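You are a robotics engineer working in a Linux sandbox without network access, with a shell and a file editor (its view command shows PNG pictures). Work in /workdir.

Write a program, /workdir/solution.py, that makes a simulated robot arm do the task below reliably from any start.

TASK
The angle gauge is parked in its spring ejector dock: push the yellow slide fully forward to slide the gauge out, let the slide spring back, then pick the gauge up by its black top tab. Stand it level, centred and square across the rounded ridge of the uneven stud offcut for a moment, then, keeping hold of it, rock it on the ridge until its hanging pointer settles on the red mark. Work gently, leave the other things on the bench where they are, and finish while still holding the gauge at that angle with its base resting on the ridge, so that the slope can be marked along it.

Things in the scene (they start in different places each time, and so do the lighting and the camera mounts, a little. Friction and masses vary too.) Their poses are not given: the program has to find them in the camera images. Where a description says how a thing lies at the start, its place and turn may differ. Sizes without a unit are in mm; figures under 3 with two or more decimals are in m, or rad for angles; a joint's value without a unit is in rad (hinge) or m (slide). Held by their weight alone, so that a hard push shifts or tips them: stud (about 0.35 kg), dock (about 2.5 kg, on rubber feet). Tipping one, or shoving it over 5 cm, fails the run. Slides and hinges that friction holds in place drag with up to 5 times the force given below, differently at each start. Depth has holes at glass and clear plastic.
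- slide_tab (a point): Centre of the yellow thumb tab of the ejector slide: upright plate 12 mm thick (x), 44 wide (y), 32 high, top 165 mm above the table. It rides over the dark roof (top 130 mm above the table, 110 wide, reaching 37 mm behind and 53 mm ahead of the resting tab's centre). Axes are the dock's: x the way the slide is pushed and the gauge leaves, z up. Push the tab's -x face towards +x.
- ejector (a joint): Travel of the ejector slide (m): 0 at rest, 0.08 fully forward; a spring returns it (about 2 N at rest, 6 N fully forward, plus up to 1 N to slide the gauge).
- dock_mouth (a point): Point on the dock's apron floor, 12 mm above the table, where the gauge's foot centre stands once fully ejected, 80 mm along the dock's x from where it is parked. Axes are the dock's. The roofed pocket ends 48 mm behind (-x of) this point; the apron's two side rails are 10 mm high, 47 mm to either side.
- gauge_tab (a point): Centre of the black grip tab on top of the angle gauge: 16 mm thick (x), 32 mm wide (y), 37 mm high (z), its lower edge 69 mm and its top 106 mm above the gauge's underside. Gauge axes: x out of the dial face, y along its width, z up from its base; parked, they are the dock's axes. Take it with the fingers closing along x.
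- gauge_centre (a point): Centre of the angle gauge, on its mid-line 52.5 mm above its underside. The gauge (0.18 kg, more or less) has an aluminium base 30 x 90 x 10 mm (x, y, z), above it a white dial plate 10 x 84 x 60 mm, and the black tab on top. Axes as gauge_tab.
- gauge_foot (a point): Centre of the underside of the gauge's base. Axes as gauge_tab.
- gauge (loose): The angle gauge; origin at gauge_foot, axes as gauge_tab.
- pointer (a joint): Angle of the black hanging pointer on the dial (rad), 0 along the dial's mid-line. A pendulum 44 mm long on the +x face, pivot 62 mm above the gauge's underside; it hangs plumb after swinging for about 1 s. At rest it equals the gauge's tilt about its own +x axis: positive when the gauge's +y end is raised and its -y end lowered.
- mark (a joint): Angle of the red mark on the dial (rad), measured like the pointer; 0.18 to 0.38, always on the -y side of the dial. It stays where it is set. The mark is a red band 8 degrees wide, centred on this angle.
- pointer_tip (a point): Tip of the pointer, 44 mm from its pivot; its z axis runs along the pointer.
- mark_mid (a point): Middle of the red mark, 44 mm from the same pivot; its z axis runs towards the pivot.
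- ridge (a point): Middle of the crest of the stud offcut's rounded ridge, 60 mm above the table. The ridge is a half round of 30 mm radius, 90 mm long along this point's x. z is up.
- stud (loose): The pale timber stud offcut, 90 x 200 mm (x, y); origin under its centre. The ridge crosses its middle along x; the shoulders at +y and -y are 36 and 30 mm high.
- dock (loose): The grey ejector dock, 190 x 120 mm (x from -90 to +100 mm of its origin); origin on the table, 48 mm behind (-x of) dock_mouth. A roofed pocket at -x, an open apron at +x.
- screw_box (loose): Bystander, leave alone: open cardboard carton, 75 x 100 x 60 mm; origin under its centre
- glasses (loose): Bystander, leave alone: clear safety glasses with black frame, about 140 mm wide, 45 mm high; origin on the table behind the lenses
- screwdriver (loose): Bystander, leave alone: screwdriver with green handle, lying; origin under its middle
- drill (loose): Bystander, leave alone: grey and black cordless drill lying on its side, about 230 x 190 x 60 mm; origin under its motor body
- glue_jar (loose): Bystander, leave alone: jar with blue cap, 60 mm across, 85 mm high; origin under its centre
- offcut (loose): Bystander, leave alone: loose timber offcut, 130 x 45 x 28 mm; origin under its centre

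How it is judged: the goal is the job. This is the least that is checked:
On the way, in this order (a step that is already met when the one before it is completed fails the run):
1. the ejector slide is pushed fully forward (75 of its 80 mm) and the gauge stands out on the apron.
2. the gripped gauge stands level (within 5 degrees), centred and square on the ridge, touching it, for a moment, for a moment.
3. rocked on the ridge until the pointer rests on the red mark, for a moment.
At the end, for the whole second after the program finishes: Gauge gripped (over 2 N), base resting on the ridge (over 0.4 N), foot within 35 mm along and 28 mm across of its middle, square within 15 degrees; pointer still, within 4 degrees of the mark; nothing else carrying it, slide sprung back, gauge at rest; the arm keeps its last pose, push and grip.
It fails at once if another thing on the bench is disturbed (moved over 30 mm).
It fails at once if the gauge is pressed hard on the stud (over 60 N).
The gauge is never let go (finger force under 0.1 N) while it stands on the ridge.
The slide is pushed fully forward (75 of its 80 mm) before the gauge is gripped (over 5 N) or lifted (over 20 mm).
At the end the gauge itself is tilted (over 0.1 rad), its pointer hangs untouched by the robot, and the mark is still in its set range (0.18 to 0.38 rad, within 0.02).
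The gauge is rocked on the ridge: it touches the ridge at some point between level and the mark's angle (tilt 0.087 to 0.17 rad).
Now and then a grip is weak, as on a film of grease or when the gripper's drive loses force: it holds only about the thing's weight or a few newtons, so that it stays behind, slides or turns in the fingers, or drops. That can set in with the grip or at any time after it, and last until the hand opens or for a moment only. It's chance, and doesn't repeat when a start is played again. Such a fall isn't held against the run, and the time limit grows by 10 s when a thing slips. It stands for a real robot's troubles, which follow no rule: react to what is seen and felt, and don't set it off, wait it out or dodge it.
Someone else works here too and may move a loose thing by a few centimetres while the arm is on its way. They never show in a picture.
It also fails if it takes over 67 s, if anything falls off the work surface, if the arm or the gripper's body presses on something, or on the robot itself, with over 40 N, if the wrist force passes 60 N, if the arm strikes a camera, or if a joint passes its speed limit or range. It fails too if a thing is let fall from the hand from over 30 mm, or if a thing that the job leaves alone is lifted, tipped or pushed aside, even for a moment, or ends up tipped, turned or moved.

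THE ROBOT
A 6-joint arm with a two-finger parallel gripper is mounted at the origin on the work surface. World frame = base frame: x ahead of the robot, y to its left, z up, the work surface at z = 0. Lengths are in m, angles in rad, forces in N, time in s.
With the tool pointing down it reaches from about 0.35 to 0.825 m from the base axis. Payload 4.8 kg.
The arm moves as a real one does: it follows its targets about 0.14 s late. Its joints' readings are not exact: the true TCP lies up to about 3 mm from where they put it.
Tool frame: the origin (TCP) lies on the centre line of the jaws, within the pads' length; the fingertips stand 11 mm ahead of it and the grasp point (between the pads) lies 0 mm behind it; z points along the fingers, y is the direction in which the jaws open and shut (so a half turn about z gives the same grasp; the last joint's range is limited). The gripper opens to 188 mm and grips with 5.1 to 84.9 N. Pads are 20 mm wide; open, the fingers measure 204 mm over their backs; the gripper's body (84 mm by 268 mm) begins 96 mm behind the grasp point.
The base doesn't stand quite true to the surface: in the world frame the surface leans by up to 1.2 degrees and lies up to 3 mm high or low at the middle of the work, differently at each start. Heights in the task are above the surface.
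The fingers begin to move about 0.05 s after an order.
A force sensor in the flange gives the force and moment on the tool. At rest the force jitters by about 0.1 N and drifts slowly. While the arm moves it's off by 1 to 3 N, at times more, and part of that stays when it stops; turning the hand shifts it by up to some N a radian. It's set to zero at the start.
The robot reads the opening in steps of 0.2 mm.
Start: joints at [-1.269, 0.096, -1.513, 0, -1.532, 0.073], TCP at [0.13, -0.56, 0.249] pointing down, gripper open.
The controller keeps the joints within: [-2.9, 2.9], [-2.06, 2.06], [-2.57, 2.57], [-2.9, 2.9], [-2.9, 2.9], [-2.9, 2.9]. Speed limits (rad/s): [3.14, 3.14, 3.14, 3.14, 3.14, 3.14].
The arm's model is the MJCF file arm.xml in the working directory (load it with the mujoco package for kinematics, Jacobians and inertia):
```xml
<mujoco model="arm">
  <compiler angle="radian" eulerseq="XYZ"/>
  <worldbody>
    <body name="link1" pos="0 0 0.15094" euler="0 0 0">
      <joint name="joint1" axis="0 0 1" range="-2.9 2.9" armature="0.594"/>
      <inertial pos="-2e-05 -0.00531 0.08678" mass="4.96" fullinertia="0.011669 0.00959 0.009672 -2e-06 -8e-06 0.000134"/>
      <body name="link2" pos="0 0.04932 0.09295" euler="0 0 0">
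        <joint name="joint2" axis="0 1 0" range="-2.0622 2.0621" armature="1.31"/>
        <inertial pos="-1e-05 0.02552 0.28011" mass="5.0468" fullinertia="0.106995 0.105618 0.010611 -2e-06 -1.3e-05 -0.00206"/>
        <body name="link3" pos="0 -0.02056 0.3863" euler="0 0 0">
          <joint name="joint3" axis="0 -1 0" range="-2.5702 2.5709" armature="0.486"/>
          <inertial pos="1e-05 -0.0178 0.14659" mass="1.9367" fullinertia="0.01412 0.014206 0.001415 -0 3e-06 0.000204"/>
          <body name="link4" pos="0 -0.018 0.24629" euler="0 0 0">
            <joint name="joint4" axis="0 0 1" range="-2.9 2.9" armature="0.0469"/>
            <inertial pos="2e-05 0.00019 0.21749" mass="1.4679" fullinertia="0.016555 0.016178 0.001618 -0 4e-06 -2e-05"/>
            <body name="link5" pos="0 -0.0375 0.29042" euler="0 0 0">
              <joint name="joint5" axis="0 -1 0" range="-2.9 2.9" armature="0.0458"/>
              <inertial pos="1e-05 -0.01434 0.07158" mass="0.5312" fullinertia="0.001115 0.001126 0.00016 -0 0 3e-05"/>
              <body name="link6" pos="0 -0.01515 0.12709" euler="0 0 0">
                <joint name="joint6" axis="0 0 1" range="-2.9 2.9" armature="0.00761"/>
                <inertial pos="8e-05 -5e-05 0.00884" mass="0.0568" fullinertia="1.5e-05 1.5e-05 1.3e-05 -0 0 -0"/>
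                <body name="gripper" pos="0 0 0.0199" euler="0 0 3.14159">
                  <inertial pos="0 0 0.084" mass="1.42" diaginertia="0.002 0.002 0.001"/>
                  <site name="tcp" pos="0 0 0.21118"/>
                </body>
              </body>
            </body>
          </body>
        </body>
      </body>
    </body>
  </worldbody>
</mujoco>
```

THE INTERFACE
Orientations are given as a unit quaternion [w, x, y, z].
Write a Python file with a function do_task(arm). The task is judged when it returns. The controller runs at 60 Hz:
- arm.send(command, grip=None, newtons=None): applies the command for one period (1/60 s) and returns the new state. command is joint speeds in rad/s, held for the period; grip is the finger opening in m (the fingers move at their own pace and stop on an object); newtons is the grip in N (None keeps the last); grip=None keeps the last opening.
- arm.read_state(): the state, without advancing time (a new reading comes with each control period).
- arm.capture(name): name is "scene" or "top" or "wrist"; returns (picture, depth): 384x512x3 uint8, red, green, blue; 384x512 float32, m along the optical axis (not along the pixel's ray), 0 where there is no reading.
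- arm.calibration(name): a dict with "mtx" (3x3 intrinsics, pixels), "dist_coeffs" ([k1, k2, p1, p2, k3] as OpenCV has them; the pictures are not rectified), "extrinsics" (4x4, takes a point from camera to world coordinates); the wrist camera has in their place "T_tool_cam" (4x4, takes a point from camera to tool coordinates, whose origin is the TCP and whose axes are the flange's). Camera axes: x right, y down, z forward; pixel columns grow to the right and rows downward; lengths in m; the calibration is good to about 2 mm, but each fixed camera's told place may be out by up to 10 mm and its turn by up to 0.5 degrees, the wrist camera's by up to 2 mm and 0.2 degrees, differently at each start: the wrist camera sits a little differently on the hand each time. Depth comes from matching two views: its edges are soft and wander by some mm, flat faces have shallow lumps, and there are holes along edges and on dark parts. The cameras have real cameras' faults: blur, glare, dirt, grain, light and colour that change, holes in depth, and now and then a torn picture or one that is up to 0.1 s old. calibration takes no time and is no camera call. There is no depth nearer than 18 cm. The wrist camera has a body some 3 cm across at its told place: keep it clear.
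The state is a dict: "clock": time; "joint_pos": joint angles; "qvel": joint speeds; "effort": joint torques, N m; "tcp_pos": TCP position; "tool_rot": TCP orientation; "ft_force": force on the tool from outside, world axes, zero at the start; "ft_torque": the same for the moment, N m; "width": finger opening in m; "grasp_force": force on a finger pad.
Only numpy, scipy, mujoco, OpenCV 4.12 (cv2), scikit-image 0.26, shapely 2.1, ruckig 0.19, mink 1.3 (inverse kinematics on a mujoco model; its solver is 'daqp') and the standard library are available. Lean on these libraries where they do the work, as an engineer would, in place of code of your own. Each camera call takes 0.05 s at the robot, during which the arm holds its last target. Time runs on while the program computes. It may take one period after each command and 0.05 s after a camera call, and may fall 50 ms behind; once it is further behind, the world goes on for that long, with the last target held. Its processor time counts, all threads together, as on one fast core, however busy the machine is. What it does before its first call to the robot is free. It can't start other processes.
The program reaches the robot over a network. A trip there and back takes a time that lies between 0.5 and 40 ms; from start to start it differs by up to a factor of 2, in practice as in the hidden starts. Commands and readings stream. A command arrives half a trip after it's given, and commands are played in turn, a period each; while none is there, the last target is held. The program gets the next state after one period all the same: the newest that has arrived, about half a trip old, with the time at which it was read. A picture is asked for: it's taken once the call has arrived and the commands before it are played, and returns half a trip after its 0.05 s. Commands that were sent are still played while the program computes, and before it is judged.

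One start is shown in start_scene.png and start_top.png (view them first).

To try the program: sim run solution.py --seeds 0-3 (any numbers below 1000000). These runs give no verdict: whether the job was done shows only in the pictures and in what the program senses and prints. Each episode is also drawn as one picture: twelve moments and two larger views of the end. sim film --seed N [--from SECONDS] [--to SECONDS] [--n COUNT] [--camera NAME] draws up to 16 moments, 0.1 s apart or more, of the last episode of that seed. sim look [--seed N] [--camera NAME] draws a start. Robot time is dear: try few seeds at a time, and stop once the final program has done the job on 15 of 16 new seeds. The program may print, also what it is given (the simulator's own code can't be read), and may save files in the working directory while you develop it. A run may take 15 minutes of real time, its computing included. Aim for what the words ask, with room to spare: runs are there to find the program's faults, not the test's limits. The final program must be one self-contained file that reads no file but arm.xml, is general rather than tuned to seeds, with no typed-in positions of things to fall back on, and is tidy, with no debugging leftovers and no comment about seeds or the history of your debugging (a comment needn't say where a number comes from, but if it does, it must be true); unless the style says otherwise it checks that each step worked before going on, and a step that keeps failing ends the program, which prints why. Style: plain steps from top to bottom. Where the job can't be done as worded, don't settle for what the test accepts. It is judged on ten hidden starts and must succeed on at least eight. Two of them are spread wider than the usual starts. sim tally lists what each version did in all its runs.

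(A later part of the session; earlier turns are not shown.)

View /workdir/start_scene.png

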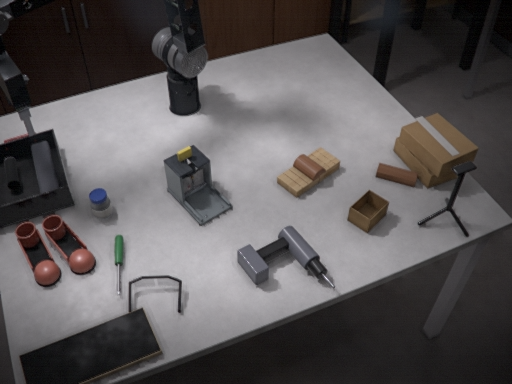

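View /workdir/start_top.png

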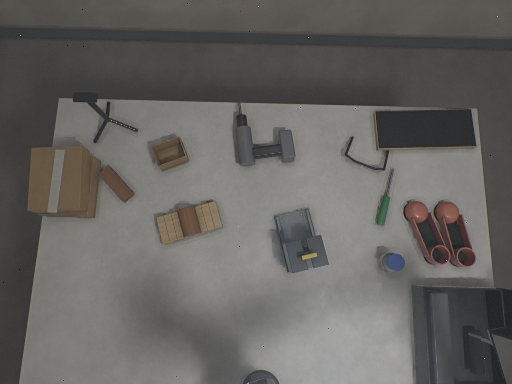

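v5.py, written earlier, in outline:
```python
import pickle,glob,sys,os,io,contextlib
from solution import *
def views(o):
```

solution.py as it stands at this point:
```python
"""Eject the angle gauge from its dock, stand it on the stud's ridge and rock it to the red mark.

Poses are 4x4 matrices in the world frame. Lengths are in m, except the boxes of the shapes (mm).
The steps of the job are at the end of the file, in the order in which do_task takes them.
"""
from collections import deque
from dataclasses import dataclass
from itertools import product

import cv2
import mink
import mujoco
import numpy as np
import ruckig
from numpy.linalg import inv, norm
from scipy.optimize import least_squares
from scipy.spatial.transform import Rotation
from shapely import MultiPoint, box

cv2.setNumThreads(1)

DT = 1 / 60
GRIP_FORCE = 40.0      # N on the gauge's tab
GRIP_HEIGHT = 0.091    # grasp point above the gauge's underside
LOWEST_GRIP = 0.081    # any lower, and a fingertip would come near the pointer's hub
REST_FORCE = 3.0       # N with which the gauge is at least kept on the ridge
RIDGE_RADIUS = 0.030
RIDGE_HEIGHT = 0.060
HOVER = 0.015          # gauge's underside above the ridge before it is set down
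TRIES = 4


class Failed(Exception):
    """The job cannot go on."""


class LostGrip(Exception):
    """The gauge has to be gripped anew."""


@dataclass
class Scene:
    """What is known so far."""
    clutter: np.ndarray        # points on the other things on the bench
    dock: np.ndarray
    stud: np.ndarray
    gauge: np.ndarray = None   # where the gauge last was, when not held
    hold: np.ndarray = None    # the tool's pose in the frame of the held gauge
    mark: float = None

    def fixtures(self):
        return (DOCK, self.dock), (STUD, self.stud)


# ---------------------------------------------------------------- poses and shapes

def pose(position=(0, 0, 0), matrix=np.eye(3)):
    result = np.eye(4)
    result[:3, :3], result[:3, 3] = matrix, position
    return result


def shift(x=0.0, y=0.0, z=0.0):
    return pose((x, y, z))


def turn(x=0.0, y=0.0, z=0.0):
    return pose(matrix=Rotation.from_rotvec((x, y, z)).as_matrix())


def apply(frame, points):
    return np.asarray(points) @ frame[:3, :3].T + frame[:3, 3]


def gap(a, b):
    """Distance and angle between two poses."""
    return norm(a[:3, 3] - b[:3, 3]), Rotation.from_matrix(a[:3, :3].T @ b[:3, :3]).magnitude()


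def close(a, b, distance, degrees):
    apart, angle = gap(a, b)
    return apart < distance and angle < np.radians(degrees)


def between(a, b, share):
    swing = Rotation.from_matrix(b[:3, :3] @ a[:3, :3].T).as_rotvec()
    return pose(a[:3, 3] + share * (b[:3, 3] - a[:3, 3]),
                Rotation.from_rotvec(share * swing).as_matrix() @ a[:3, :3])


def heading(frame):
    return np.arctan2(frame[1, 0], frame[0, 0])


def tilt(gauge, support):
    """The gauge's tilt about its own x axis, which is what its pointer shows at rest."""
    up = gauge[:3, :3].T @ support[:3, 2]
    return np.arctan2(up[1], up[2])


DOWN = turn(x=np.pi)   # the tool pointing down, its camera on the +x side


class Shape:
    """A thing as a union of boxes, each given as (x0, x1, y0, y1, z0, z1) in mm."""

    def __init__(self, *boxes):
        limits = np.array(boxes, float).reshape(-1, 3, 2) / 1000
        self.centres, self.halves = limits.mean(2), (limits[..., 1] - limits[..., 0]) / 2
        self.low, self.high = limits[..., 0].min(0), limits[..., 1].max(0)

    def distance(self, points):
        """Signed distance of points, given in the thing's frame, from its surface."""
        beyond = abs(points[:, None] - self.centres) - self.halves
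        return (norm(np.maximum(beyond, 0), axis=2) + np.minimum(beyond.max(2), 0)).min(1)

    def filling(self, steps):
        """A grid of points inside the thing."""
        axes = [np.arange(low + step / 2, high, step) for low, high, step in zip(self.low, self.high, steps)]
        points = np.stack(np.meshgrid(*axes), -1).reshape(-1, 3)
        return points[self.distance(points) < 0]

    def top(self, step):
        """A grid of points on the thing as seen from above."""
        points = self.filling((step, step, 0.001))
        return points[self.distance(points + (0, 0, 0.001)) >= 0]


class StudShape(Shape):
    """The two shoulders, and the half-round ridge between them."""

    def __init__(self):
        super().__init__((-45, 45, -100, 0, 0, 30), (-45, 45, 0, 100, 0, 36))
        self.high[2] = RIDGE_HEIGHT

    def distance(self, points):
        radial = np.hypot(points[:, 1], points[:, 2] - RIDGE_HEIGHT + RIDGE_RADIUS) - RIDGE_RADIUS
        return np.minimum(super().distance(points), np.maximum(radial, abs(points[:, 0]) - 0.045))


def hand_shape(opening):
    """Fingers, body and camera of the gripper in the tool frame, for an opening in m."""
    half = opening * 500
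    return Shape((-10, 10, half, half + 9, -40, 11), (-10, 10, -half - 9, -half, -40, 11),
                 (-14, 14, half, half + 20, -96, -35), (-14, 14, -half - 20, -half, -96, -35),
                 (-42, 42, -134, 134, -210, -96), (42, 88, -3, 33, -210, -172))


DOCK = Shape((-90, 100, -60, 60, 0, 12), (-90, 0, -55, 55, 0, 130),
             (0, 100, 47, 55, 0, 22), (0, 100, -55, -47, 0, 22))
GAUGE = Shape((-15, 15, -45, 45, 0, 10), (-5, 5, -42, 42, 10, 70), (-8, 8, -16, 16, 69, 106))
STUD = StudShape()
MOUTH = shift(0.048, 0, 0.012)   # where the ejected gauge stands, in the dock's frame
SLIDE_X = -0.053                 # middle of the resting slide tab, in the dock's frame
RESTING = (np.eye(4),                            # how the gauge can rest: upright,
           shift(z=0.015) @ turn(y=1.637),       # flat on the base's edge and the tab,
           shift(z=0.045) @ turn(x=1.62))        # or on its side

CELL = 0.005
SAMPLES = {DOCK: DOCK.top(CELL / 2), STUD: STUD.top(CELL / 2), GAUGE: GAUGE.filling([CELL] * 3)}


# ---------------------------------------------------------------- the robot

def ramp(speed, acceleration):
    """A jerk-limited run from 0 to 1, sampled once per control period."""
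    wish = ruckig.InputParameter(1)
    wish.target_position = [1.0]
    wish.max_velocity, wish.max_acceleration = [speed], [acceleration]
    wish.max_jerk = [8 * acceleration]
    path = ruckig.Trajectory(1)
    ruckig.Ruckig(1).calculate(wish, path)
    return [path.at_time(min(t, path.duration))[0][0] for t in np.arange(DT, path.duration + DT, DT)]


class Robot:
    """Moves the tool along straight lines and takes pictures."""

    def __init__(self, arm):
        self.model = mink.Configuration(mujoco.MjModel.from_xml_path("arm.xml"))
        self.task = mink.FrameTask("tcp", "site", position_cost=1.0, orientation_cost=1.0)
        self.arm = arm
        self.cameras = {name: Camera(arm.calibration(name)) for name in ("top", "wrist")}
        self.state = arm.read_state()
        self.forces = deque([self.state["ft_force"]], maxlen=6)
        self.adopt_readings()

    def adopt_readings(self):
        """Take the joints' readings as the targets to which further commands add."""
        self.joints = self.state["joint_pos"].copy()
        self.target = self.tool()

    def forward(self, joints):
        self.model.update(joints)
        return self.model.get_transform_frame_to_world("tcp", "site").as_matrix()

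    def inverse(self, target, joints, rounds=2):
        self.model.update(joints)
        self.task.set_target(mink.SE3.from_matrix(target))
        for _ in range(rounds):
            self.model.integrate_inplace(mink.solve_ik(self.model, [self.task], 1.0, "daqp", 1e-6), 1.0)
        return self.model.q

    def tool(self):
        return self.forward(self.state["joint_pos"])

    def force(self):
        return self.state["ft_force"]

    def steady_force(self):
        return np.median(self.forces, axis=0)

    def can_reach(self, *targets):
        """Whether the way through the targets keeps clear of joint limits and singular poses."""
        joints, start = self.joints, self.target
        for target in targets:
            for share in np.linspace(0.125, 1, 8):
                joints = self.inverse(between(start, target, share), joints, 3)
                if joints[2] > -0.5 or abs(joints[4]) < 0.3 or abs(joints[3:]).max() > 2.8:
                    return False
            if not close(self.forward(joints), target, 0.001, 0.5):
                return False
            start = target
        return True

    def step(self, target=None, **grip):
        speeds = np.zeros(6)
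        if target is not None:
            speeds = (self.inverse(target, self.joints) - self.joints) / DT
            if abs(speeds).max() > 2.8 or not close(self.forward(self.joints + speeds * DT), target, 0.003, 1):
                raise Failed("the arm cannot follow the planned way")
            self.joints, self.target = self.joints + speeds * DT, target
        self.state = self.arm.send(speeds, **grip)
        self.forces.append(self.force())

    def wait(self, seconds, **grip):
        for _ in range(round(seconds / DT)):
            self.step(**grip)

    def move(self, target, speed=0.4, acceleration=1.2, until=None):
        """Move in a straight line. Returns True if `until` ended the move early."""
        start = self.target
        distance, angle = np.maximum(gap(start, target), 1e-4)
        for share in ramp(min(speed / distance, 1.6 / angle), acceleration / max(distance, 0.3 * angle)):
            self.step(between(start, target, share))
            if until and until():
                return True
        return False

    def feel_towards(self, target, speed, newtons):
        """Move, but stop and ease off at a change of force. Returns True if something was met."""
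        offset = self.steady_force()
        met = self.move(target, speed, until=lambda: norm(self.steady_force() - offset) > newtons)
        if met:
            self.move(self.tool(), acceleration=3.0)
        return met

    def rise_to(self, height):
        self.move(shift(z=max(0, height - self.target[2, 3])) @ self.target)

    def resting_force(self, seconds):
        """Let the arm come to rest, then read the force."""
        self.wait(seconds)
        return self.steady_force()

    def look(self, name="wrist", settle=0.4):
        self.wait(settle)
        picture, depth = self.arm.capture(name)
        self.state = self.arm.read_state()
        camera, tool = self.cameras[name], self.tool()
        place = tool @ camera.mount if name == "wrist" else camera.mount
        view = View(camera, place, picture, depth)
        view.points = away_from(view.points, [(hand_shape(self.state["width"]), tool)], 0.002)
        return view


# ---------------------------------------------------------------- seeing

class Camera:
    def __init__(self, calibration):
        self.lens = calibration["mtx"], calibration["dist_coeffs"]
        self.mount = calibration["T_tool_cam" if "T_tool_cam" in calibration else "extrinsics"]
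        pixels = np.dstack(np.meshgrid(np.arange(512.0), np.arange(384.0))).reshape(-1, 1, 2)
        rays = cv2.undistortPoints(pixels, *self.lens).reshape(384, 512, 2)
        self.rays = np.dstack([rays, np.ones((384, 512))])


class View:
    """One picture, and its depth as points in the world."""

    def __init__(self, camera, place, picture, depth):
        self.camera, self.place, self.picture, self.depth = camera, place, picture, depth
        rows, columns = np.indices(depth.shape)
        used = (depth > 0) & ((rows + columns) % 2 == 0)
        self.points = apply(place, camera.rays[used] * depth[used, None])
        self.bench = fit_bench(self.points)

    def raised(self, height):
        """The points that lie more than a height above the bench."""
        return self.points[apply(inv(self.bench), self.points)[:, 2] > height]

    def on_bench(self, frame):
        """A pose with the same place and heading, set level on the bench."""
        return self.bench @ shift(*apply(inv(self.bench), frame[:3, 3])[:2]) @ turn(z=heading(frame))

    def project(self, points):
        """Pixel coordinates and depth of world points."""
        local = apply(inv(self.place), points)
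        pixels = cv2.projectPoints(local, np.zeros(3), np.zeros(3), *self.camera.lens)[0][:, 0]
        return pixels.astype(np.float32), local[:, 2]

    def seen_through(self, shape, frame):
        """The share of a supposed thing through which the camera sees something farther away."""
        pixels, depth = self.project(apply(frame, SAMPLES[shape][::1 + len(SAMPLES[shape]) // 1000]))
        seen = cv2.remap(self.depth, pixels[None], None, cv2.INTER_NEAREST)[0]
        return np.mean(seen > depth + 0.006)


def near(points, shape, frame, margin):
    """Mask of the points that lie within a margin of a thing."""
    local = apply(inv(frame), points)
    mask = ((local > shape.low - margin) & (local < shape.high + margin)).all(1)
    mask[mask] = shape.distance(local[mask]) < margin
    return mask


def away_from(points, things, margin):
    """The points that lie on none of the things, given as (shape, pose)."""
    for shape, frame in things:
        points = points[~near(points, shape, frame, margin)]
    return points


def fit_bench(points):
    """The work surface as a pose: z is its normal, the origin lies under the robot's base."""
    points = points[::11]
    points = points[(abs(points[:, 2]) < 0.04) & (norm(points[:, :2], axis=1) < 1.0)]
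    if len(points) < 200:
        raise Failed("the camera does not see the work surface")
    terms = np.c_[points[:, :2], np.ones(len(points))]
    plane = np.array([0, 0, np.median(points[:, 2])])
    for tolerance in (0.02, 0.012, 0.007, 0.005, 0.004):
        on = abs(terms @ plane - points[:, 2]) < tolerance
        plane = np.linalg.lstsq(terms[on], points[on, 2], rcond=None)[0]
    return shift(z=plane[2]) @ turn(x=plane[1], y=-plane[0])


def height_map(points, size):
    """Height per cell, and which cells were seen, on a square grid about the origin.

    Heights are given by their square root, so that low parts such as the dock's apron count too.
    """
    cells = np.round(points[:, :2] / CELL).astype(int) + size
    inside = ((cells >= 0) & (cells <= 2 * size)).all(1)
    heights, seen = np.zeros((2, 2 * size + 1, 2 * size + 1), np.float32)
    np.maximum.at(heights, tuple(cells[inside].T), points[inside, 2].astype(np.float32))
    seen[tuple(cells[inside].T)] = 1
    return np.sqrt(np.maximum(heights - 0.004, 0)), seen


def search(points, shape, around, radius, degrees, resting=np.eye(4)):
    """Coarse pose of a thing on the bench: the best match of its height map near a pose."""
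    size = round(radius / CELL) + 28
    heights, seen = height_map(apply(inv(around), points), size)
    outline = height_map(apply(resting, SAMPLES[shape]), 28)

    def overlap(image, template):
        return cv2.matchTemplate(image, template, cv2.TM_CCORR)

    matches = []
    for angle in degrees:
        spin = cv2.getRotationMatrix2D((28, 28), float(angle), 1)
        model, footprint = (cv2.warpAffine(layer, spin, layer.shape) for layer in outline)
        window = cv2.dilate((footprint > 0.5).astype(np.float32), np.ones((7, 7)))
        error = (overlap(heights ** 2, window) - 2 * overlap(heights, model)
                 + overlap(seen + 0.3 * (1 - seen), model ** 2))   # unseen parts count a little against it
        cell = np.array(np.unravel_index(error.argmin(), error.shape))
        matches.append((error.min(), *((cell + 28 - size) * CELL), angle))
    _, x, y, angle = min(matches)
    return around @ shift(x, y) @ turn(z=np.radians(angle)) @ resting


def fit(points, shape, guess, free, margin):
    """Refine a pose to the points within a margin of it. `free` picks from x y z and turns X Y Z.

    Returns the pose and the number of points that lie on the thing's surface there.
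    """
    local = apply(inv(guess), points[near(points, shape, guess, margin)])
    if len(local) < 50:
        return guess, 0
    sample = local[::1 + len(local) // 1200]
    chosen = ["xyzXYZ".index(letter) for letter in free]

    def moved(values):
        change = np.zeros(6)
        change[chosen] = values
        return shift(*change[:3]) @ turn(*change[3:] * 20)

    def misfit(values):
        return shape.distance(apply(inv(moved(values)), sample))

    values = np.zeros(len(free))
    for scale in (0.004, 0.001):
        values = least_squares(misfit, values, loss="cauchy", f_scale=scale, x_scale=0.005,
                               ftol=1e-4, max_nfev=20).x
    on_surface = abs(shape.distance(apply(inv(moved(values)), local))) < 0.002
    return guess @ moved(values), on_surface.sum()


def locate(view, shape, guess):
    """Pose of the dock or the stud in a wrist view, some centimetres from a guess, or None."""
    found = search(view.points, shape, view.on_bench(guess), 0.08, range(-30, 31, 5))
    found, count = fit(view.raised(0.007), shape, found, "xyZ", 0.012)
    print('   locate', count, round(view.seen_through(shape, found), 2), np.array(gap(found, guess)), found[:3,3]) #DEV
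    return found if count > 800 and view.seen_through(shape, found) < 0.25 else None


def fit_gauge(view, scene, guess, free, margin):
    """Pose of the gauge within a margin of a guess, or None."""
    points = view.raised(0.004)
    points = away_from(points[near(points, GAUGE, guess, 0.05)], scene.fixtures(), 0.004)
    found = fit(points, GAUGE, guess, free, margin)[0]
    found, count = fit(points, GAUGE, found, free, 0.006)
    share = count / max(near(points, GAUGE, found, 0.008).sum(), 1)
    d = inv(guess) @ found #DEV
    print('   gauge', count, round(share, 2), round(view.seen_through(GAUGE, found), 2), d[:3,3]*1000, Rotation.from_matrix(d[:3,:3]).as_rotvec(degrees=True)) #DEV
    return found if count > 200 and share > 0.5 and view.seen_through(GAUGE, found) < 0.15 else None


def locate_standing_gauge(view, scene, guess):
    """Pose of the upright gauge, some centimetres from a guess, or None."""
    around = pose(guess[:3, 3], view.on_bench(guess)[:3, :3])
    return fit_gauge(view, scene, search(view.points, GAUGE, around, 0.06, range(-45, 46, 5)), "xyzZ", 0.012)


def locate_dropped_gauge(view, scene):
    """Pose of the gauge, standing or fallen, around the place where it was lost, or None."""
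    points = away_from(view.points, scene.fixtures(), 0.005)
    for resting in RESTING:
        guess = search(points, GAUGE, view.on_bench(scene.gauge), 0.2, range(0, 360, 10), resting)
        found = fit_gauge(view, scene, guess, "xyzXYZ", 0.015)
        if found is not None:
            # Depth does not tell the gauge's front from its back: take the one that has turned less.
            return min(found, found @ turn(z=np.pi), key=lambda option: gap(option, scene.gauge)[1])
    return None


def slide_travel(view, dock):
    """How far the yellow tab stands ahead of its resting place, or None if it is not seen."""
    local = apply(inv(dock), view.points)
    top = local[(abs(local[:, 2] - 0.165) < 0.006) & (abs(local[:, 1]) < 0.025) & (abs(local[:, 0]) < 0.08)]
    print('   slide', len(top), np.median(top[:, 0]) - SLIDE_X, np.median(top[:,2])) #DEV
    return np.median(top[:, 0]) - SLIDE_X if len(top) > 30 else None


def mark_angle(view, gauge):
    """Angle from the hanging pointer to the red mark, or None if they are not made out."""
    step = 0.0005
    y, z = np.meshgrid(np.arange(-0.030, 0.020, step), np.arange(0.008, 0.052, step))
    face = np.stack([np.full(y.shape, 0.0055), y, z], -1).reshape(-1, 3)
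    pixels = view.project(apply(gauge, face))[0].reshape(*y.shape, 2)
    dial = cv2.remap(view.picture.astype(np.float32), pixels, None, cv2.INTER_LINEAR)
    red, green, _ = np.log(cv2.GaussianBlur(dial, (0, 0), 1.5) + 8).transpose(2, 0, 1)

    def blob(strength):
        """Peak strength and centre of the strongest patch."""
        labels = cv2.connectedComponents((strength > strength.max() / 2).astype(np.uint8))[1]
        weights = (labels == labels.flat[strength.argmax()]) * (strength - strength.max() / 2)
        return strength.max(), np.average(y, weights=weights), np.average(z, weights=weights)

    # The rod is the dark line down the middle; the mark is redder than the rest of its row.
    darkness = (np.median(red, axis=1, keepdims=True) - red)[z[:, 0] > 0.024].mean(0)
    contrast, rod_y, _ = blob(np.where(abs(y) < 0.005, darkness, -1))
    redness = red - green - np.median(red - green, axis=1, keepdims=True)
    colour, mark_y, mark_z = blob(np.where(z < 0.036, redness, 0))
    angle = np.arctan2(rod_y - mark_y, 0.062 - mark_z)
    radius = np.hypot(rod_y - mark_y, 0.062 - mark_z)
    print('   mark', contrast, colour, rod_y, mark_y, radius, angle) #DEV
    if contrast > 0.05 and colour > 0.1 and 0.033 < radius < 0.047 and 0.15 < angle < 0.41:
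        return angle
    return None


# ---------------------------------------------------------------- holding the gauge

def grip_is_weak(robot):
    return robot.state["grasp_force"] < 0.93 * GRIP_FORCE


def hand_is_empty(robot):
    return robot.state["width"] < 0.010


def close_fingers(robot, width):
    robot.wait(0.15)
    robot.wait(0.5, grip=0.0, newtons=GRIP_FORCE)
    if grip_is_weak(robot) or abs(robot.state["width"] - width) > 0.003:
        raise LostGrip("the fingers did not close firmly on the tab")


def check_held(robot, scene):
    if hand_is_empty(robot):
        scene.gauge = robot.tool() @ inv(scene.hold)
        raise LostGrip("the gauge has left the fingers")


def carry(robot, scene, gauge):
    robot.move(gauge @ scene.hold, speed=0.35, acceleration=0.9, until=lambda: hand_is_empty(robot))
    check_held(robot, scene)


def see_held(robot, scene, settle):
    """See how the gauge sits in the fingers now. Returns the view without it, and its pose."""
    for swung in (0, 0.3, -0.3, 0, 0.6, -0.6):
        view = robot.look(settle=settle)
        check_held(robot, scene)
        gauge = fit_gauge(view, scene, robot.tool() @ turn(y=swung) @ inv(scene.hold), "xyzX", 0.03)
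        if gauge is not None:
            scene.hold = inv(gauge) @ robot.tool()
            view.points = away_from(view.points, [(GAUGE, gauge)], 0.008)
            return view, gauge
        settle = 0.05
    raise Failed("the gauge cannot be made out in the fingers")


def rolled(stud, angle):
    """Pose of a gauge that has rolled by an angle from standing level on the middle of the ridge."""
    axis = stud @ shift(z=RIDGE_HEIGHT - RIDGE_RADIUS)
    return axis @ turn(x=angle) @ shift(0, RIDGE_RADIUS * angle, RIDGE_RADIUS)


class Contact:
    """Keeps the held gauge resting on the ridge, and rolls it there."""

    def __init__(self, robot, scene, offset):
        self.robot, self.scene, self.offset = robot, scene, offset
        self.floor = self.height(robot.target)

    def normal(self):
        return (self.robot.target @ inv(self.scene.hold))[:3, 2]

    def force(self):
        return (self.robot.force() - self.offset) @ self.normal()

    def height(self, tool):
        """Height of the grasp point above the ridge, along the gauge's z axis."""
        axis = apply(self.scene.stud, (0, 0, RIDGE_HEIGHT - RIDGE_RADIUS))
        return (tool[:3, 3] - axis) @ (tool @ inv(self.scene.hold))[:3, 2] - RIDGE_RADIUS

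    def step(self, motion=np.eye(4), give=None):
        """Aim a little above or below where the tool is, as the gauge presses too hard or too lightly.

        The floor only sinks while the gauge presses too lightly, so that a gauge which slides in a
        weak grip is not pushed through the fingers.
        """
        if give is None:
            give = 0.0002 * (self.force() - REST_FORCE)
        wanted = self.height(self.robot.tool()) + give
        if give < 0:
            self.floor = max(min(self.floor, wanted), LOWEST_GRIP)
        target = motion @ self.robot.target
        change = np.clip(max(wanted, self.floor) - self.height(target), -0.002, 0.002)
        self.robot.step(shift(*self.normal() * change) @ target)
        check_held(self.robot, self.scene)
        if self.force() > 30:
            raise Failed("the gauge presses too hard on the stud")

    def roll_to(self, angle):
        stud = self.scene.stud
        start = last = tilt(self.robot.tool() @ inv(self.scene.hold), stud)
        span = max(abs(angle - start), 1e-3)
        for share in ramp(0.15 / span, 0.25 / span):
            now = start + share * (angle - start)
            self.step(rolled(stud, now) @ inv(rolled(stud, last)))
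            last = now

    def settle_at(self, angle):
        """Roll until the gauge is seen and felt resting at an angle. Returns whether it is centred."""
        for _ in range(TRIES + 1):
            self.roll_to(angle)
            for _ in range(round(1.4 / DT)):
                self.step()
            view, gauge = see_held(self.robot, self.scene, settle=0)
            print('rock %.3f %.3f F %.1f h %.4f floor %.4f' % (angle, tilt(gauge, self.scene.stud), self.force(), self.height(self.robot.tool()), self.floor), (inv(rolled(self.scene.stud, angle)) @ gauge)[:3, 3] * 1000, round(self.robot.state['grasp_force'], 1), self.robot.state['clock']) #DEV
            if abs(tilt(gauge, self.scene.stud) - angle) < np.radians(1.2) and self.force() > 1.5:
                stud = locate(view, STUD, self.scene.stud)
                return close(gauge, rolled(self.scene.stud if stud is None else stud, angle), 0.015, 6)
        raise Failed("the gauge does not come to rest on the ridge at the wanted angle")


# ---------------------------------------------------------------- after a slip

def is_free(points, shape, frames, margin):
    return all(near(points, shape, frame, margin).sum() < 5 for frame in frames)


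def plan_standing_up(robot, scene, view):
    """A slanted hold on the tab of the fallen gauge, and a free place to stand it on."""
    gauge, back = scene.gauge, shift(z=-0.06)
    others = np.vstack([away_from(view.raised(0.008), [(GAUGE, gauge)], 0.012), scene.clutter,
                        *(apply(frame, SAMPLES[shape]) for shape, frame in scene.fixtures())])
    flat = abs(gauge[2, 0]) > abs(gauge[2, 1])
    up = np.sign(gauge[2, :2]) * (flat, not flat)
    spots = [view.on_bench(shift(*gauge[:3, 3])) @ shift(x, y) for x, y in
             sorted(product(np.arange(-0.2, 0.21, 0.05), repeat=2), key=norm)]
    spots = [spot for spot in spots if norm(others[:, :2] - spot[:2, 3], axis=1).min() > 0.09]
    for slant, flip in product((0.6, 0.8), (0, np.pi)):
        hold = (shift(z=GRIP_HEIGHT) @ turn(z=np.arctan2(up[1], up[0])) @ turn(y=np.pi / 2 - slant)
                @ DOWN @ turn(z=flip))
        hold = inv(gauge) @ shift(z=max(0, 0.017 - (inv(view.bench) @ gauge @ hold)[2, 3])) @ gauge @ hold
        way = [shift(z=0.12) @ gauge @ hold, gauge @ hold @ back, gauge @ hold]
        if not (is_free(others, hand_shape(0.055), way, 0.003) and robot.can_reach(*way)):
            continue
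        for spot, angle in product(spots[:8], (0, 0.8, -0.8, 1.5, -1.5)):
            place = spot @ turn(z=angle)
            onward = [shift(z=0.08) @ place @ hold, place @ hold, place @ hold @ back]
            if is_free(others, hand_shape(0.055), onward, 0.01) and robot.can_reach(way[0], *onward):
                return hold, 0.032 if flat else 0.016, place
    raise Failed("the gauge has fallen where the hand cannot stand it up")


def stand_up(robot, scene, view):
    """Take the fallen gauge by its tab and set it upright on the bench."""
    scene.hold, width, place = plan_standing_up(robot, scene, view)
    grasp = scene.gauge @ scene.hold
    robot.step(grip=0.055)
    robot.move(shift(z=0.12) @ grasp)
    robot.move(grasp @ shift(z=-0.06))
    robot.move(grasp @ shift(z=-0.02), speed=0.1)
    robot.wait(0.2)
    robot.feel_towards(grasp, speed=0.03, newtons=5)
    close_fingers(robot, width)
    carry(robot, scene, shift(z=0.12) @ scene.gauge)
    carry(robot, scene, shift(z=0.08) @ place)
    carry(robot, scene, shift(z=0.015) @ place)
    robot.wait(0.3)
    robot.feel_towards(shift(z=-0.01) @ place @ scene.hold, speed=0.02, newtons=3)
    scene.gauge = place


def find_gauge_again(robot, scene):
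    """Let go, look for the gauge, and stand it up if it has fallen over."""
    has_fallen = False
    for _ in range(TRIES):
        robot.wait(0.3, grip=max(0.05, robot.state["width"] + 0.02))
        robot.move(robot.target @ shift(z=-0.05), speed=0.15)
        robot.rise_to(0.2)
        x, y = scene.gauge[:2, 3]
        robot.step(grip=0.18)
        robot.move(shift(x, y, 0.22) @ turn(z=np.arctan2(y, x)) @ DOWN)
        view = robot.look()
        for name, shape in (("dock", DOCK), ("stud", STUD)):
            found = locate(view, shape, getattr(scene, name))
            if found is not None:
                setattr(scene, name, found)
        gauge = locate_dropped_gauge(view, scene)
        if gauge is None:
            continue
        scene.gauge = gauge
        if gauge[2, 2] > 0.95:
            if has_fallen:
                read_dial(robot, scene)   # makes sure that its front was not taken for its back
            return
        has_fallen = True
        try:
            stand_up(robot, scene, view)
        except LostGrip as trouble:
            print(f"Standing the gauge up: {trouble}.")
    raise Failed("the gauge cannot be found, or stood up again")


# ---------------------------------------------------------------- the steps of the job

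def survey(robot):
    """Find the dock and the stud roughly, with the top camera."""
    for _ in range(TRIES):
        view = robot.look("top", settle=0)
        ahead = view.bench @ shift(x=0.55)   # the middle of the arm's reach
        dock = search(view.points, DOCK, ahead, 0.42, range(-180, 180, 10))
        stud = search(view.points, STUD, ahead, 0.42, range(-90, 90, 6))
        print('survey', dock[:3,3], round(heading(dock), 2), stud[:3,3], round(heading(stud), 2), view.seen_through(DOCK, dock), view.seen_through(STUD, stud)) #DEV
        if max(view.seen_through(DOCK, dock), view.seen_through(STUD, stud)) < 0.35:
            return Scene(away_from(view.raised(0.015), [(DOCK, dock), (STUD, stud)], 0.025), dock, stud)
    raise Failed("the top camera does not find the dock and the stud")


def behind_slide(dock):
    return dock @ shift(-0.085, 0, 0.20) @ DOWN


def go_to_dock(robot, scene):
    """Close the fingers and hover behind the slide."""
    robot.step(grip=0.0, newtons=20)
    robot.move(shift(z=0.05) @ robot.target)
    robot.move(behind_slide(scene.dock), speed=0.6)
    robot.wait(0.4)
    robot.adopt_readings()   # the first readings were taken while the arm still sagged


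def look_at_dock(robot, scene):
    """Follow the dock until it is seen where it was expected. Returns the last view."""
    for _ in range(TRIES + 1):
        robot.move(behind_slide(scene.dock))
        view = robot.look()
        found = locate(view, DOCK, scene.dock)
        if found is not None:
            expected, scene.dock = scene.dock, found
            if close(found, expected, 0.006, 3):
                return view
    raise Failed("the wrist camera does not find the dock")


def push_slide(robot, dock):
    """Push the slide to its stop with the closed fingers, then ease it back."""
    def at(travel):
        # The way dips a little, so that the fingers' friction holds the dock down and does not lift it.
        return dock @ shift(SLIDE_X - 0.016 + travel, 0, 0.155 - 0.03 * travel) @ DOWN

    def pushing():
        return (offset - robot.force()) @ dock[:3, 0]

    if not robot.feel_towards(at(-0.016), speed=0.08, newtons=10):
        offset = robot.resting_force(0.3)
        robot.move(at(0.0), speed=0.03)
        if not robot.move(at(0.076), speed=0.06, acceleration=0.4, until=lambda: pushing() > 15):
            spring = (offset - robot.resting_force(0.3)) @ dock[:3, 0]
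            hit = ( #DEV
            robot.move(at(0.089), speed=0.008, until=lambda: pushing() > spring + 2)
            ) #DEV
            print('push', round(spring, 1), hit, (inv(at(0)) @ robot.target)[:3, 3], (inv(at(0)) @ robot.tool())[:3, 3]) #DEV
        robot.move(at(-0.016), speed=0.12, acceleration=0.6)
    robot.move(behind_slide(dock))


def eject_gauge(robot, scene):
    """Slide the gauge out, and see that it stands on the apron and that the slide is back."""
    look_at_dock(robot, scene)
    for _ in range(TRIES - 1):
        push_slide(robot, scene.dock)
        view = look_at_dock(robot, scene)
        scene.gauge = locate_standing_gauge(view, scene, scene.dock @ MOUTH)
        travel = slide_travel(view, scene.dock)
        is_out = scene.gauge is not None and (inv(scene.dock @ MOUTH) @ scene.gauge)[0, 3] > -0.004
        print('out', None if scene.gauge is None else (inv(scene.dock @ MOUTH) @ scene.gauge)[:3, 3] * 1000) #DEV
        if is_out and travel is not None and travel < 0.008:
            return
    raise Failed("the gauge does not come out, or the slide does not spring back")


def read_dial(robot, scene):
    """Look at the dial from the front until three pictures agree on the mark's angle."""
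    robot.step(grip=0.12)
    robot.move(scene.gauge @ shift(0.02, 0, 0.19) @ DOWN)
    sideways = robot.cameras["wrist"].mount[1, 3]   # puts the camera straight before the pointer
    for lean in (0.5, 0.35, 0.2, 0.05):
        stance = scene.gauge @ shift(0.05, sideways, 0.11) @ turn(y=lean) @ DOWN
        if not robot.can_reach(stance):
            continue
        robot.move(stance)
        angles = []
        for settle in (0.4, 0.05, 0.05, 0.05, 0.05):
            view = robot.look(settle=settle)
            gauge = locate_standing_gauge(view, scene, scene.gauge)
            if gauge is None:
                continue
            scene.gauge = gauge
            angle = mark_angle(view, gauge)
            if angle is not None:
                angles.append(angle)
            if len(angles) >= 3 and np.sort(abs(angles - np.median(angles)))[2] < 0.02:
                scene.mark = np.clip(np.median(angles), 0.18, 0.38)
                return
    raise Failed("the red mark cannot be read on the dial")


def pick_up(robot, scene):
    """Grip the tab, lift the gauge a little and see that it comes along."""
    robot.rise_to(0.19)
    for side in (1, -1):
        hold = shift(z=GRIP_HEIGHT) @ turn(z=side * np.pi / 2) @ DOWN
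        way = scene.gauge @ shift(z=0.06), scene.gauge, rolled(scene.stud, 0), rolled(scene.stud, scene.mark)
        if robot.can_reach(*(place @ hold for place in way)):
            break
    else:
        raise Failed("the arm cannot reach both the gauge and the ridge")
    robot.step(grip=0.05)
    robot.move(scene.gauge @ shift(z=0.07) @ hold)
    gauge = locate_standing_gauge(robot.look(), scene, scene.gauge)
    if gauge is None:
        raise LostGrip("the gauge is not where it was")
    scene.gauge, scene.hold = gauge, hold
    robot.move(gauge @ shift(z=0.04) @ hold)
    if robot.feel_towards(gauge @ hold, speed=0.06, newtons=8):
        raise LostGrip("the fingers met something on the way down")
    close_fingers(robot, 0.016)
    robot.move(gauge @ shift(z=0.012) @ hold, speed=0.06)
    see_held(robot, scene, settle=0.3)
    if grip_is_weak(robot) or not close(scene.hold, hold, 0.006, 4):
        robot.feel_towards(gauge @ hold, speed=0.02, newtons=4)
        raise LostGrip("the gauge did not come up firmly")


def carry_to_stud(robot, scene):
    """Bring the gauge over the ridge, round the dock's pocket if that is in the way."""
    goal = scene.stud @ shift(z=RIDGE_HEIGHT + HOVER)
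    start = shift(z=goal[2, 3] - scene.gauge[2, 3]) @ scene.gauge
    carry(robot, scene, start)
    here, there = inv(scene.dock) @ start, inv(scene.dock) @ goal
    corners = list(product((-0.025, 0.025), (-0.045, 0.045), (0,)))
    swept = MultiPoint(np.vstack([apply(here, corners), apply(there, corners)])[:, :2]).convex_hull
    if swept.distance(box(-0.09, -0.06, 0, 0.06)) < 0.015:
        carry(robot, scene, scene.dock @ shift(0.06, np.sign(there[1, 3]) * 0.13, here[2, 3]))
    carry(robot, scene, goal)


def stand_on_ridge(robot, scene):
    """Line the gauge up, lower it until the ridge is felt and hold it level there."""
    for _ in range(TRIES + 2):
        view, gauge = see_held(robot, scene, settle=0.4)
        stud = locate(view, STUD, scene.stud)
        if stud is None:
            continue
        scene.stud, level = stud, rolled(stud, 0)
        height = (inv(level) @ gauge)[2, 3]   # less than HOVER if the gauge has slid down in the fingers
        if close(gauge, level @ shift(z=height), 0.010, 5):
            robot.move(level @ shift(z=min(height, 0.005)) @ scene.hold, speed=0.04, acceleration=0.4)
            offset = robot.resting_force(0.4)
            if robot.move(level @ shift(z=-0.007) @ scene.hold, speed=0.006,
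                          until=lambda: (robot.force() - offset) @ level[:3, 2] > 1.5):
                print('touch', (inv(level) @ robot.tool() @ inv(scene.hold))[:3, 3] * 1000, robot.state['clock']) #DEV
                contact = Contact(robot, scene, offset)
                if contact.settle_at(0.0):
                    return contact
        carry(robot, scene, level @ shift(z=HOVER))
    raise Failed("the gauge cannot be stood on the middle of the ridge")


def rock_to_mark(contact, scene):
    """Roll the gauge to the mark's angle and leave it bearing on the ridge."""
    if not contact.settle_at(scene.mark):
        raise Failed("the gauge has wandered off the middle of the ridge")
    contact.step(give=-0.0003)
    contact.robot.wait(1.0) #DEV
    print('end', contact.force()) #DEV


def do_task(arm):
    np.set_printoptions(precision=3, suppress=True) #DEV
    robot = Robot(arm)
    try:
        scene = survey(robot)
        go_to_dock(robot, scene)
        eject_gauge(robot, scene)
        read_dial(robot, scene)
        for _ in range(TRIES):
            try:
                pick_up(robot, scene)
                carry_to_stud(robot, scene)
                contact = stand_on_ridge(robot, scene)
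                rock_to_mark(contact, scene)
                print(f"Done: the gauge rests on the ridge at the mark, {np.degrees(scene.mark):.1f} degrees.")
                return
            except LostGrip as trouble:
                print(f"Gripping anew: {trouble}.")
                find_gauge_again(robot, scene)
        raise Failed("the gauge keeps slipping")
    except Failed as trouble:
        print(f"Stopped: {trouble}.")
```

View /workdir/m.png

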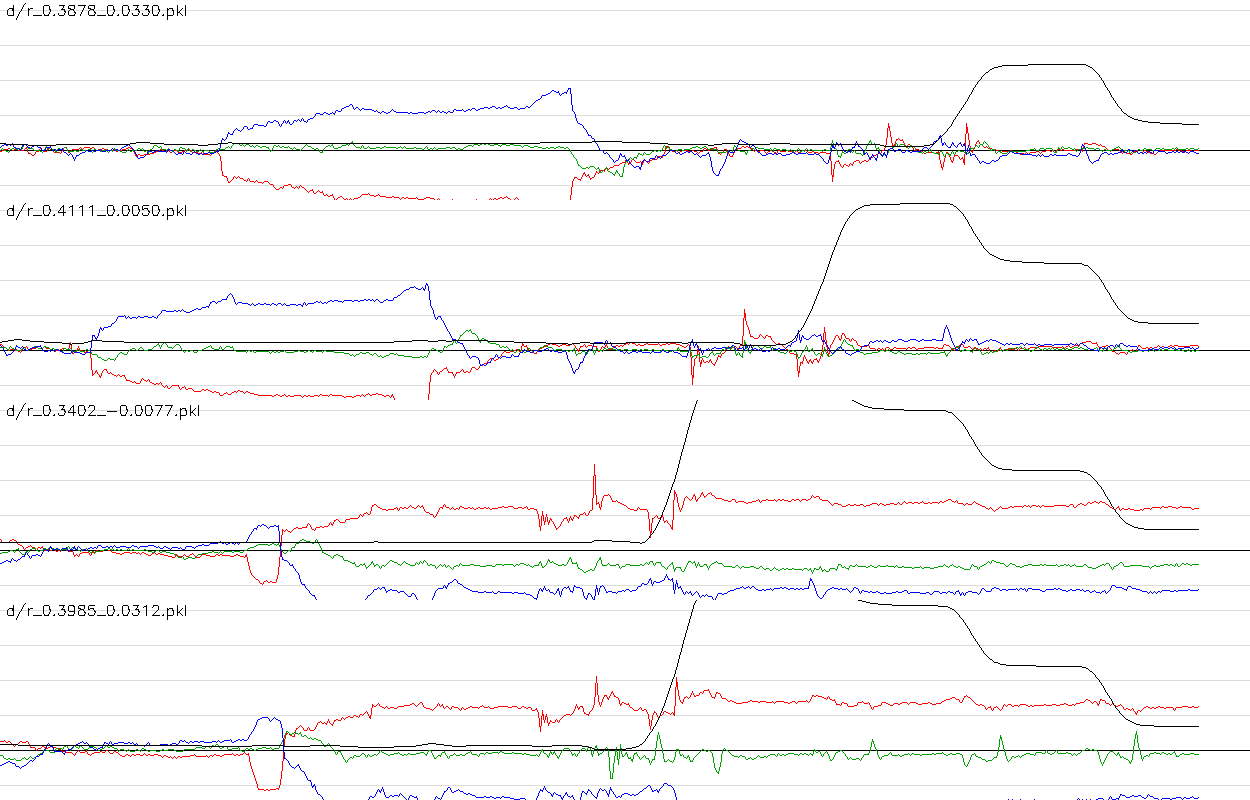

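```bash
cd /workdir; python - <<'E'
s=open('solution.py').read()
def rep(a,b):
    global s
    assert a in s,a
    s=s.replace(a,b)
def block(a,b,new):
    global s
    i=s.index(a); j=s.index(b,i) if b else len(s); s=s[:i]+new+s[j:]
block("def height_map","def fit(",'''def height_map(points, size):
    """Height per cell, on a square grid about the origin.

    Heights are given by their square root, so that low parts such as the dock's apron count too.
    """
    cells = np.round(points[:, :2] / CELL).astype(int) + size
    inside = ((cells >= 0) & (cells <= 2 * size)).all(1)
    heights = np.zeros((2 * size + 1, 2 * size + 1), np.float32)
    np.maximum.at(heights, tuple(cells[inside].T), points[inside, 2].astype(np.float32) - 0.004)
    return np.sqrt(heights)


def search(points, shape, around, radius, degrees, resting=np.eye(4)):
    """Coarse pose of a thing on the bench: the best match of its height map near a pose."""
    half = 28   # cells from the template's middle to its edge
    size = round(radius / CELL) + half
    heights = height_map(apply(inv(around), points), size)
    template = height_map(apply(resting, SAMPLES[shape]), half)
    matches = []
    for angle in degrees:
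        model = cv2.warpAffine(template, cv2.getRotationMatrix2D((half, half), angle, 1), template.shape)
        window = cv2.dilate((model > 0.03).astype(np.float32), np.ones((7, 7)))
        error = (cv2.matchTemplate(heights ** 2, window, cv2.TM_CCORR) + (model ** 2).sum()
                 - 2 * cv2.matchTemplate(heights, model, cv2.TM_CCORR))
        cell = np.array(np.unravel_index(error.argmin(), error.shape))
        matches.append((error.min(), *((cell + half - size) * CELL), angle))
    _, x, y, angle = min(matches)
    return around @ shift(x, y) @ turn(z=np.radians(angle)) @ resting


''')
rep('''    return fit_gauge(view, scene, search(view.points, GAUGE, around, 0.06, range(-45, 46, 5)), "xyzZ", 0.012)''',
'''    guess = search(away_from(view.points, scene.fixtures(), 0.005), GAUGE, around, 0.06, range(-45, 46, 5))
    return fit_gauge(view, scene, guess, "xyzZ", 0.02)''')
open('solution.py','w').write(s)
E
cat > t2.py <<'E'
import pickle,glob,time,io,contextlib,sys
from solution import *
from v5 import views
np.set_printoptions(precision=3,suppress=True,linewidth=200)
rng=np.random.default_rng(0)
def jig(T,d=.03,a=.2): return T@shift(*rng.uniform(-d,d,2))@turn(z=rng.uniform(-a,a))
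def quiet(f,*a):
    with contextlib.redirect_stdout(io.StringIO()): return f(*a)
def g(a,b): return 'NONE' if a is None else '%.1f/%.1f'%(gap(a,b)[0]*1000,np.degrees(gap(a,b)[1]))
for f in sorted(glob.glob('d/r_*.pkl')):
    o=pickle.load(open(f,'rb')); cam=Camera(o['cal']['top'])
    class R:
        def look(s,*a,**k): return View(cam,cam.mount,*o['caps'][0][1:3])
    sc=quiet(survey,R()); V=list(views(o)); out=[f[4:-4],'%.2f %.2f'%(heading(sc.dock),heading(sc.stud))]
    if not V or abs(heading(V[0][1])-heading(sc.dock))>.5: continue
    d=quiet(locate,V[0][0],DOCK,sc.dock); out+=['dock',g(d,sc.dock),g(quiet(locate,V[0][0],DOCK,jig(d)),d)]; sc.dock=d; G=d@MOUTH
    for v,T,st in V:
        t=time.time()
        if st['clock']>9 and (st['width']>.04 or st['width']<.005) and norm((T-G)[:2,3])<.15:
            a=quiet(locate_standing_gauge,v,sc,jig(G)); out.append('G'+g(a,G))
            if a is not None and abs(st['width']-.12)<.005: m=quiet(mark_angle,v,a); out.append('m%.3f'%m if m else 'mNONE')
            if st['width']<.06: sc.gauge=jig(G,.1,.5); out.append('D'+g(quiet(locate_dropped_gauge,v,sc),G))
        elif .01<st['width']<.02 and norm((T-sc.stud)[:2,3])<.06:
            v.points=away_from(v.points,[(GAUGE,T@inv(shift(z=.088)@turn(z=np.pi/2)@DOWN))],.01)
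            a=quiet(locate,v,STUD,sc.stud); out.append('S'+g(quiet(locate,v,STUD,jig(a)),a))
    print(*out)
E
sed -i 's/v.points=v.away_from(hand_shape(st\[.width.\]),T,.002)/v.points=away_from(v.points,[(hand_shape(st["width"]),T)],.002)/' v5.py; python t2.py
```

```text
0.3402_-0.0077 -0.17 0.21 dock 9.5/1.0 0.3/0.2 G0.9/0.2 DNONE GNONE GNONE GNONE GNONE GNONE GNONE GNONE GNONE GNONE GNONE GNONE GNONE GNONE GNONE GNONE GNONE G5.1/9.6 mNONE G1.6/0.2 m0.225 GNONE GNONE
0.3585_0.0151 0.00 -0.21 dock 12.2/2.4 0.2/0.1 G0.5/0.9 DNONE GNONE GNONE GNONE GNONE DNONE S0.1/0.1 S0.3/0.0 S0.5/0.1 S1.2/0.1
0.3664_0.0214 -0.17 0.31 dock 15.3/0.9 0.1/0.0 G0.6/0.3 D116.1/92.0 GNONE GNONE GNONE GNONE DNONE S0.1/0.1 S0.4/0.1 S0.1/0.1 S0.1/0.1 S0.3/0.1
0.3684_0.0131 -0.17 -0.21 dock 6.7/3.7 0.6/0.4 G1.5/0.1 DNONE GNONE GNONE GNONE GNONE D183.6/113.1 S0.5/0.0 S0.1/0.2 S0.5/0.2 S0.3/0.1
0.3725_0.0146 -0.17 -0.21 dock 8.1/4.8 0.9/0.7 G0.8/0.7 DNONE GNONE GNONE GNONE GNONE DNONE S1.2/0.3 S0.3/0.1 S1.5/0.7 S0.6/0.5 S0.3/0.0 S0.1/0.2 S0.0/0.0 S0.4/0.5
0.3878_0.0330 0.17 0.31 dock 16.4/0.1 0.5/0.3 GNONE DNONE GNONE GNONE GNONE G0.7/0.4 m0.345 G0.8/0.2 m0.345 G0.6/0.3 m0.341 G0.5/0.5 m0.343 G0.9/0.2 m0.337 GNONE GNONE
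0.3985_0.0312 -0.17 -0.21 dock 13.3/3.5 0.3/0.0 G1.1/0.2 D244.6/115.6 GNONE GNONE GNONE GNONE GNONE GNONE GNONE GNONE GNONE GNONE GNONE GNONE G2.3/0.3 m0.269 GNONE GNONE GNONE GNONE G2.0/0.3 m0.236 G2.2/0.3 m0.241 GNONE
0.4111_0.0050 0.17 0.31 dock 6.7/1.9 0.7/0.2 G1.0/0.5 DNONE GNONE GNONE GNONE GNONE GNONE G2.5/0.4 m0.341 GNONE GNONE GNONE GNONE GNONE GNONE GNONE G1.8/0.1 m0.353 GNONE
```

```bash
cd /workdir; python - <<'E'
s=open('solution.py').read()
def rep(a,b):
    global s
    assert a in s,a
    s=s.replace(a,b)
def block(a,b,new):
    global s
    i=s.index(a); j=s.index(b,i) if b else len(s); s=s[:i]+new+s[j:]
rep(", resting=np.eye(4)):","):")
rep("apply(resting, SAMPLES[shape]), half","SAMPLES[shape], half")
rep("turn(z=np.radians(angle)) @ resting","turn(z=np.radians(angle))")
block("def locate_standing_gauge","def slide_travel",'''def locate_standing_gauge(view, scene, guess):
    return fit_gauge(view, scene, pose(guess[:3, 3], view.on_bench(guess)[:3, :3]), "xyzZ", 0.04)


def locate_lost_gauge(view, scene):
    """Pose of the gauge, standing or fallen, around the place where it was lost, or None."""
    around, size = view.on_bench(scene.gauge), 50
    points = apply(inv(around), away_from(view.raised(0.006), scene.fixtures(), 0.006))
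    points = points[abs(points[:, :2]).max(1) < size * CELL]
    labels = cv2.connectedComponents((height_map(points, size) > 0).astype(np.uint8))[1]
    labels = labels[tuple(np.round(points[:, :2] / CELL).astype(int).T + size)]
    guesses = []
    for label in np.flatnonzero(np.bincount(labels) > 200):
        lump = points[labels == label]
        lump = lump[::1 + len(lump) // 100]
        for resting, angle in product(RESTING, np.radians(range(0, 360, 20))):
            guess = turn(z=angle) @ resting
            model = apply(guess, SAMPLES[GAUGE])
            guess = shift(*(lump.mean(0) - model.mean(0))[:2], lump[:, 2].max() - model[:, 2].max() - 0.003) @ guess
            guesses.append((abs(GAUGE.distance(apply(inv(guess), lump))).mean(), around @ guess))
    for _, guess in sorted(guesses, key=lambda scored: scored[0])[:10]:
        found = fit_gauge(view, scene, guess, "xyzXYZ", 0.025)
        if found is not None:
            # Depth does not tell the gauge's front from its back: take the one that has turned less.
            return min(found, found @ turn(z=np.pi), key=lambda option: gap(option, scene.gauge)[1])
    return None


''')
rep("locate_dropped_gauge","locate_lost_gauge")
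rep("share > 0.5","share > 0.7")
s=s.replace("LostGrip","GaugeLost")
rep('"""The gauge has to be gripped anew."""','"""The gauge has to be found and gripped anew."""')
rep("    has_fallen = False\n","")
rep('''            if has_fallen:
                read_dial(robot, scene)   # makes sure that its front was not taken for its back
            return
        has_fallen = True
''','''            return
        scene.mark = None   # reading the dial again makes sure that its front was not taken for its back
''')
rep('''        read_dial(robot, scene)
        for _ in range(TRIES):
            try:
''','''        for _ in range(TRIES):
            try:
                if scene.mark is None:
                    read_dial(robot, scene)
''')
rep('''    raise Failed("the red mark cannot be read on the dial")''','''    raise GaugeLost("the red mark cannot be read on the dial")''')
rep('''                print(f"Gripping anew: {trouble}.")
                find_gauge_again(robot, scene)
        raise Failed("the gauge keeps slipping")''','''                print(f"Looking for the gauge again: {trouble}.")
                find_gauge_again(robot, scene)
        raise Failed("the gauge was lost too often")''')
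open('solution.py','w').write(s)
E
sed -i 's/locate_dropped_gauge/locate_lost_gauge/; s/sc,jig(G))/sc,jig(G,.02))/' t2.py; time python t2.py
```

```text
0.3402_-0.0077 -0.17 0.21 dock 9.5/1.0 0.3/0.2 GNONE D110.0/1.2 GNONE GNONE G2.3/0.3 m0.243 G2.4/0.2 m0.242 G2.3/0.2 m0.242 G2.1/0.3 m0.230 GNONE G2.0/0.2 m0.229 GNONE G2.0/0.2 m0.231 G1.7/0.0 m0.231 G1.7/0.3 m0.231 GNONE G1.7/0.3 m0.232 G1.7/0.2 m0.232 G1.4/0.2 m0.225 GNONE G1.6/0.2 m0.225 G1.3/0.1 m0.224 G1.3/0.2 m0.224
0.3585_0.0151 0.00 -0.21 dock 12.2/2.4 0.2/0.1 G0.5/0.9 D0.4/0.8 GNONE G2.0/0.5 m0.273 G2.5/0.4 m0.278 G1.6/1.3 D109.9/2.0 S0.1/0.1 S0.3/0.0 S0.5/0.1 S1.2/0.1
0.3664_0.0214 -0.17 0.31 dock 15.3/0.9 0.1/0.0 G0.6/0.3 D109.0/2.0 GNONE G2.1/0.2 m0.250 G2.1/0.4 m0.247 G2.8/0.3 D215.7/121.5 S0.1/0.1 S0.4/0.1 S0.1/0.1 S0.1/0.1 S0.3/0.1
0.3684_0.0131 -0.17 -0.21 dock 6.7/3.7 0.6/0.4 G1.5/0.1 D109.8/1.3 G1.4/0.1 m0.245 GNONE G1.3/0.1 m0.246 G2.4/0.2 D175.9/112.7 S0.5/0.0 S0.1/0.2 S0.5/0.2 S0.3/0.1
0.3725_0.0146 -0.17 -0.21 dock 8.1/4.8 0.9/0.7 G0.8/0.7 D112.3/3.0 G2.7/0.5 m0.345 G2.8/0.5 m0.344 G2.8/0.6 m0.345 G1.6/0.5 D114.2/1.4 S1.2/0.3 S0.3/0.1 S1.5/0.7 S0.6/0.5 S0.3/0.0 S0.1/0.2 S0.0/0.0 S0.4/0.5
0.3878_0.0330 0.17 0.31 dock 16.4/0.1 0.5/0.3 G1.0/0.5 D110.1/1.8 GNONE G0.8/0.3 m0.344 G0.9/0.4 m0.350 GNONE GNONE GNONE G0.5/0.5 m0.343 GNONE G0.7/0.5 m0.334 G0.8/0.4 m0.334
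0.3985_0.0312 -0.17 -0.21 dock 13.3/3.5 0.3/0.0 G1.1/0.2 D112.7/0.4 GNONE GNONE GNONE GNONE G2.8/0.2 m0.249 G2.8/0.5 m0.233 G2.9/0.2 m0.232 GNONE GNONE GNONE G2.7/0.3 m0.269 G2.2/0.3 m0.268 GNONE G2.4/0.1 m0.269 G2.4/0.2 m0.270 G1.9/0.0 m0.235 GNONE GNONE GNONE G2.0/0.3 m0.240
0.4111_0.0050 0.17 0.31 dock 6.7/1.9 0.7/0.2 G1.0/0.5 D113.1/2.8 G2.4/0.4 m0.348 G2.5/0.3 m0.365 G2.4/0.3 m0.366 G2.6/0.2 m0.350 GNONE GNONE G2.4/0.2 m0.350 G2.2/0.2 m0.350 G2.2/0.3 m0.343 G2.2/0.4 m0.336 GNONE G2.1/0.2 m0.350 G2.0/0.2 m0.353 GNONE G1.9/0.2 m0.351

real	0m17.254s
user	0m34.727s
sys	0m0.408s
```

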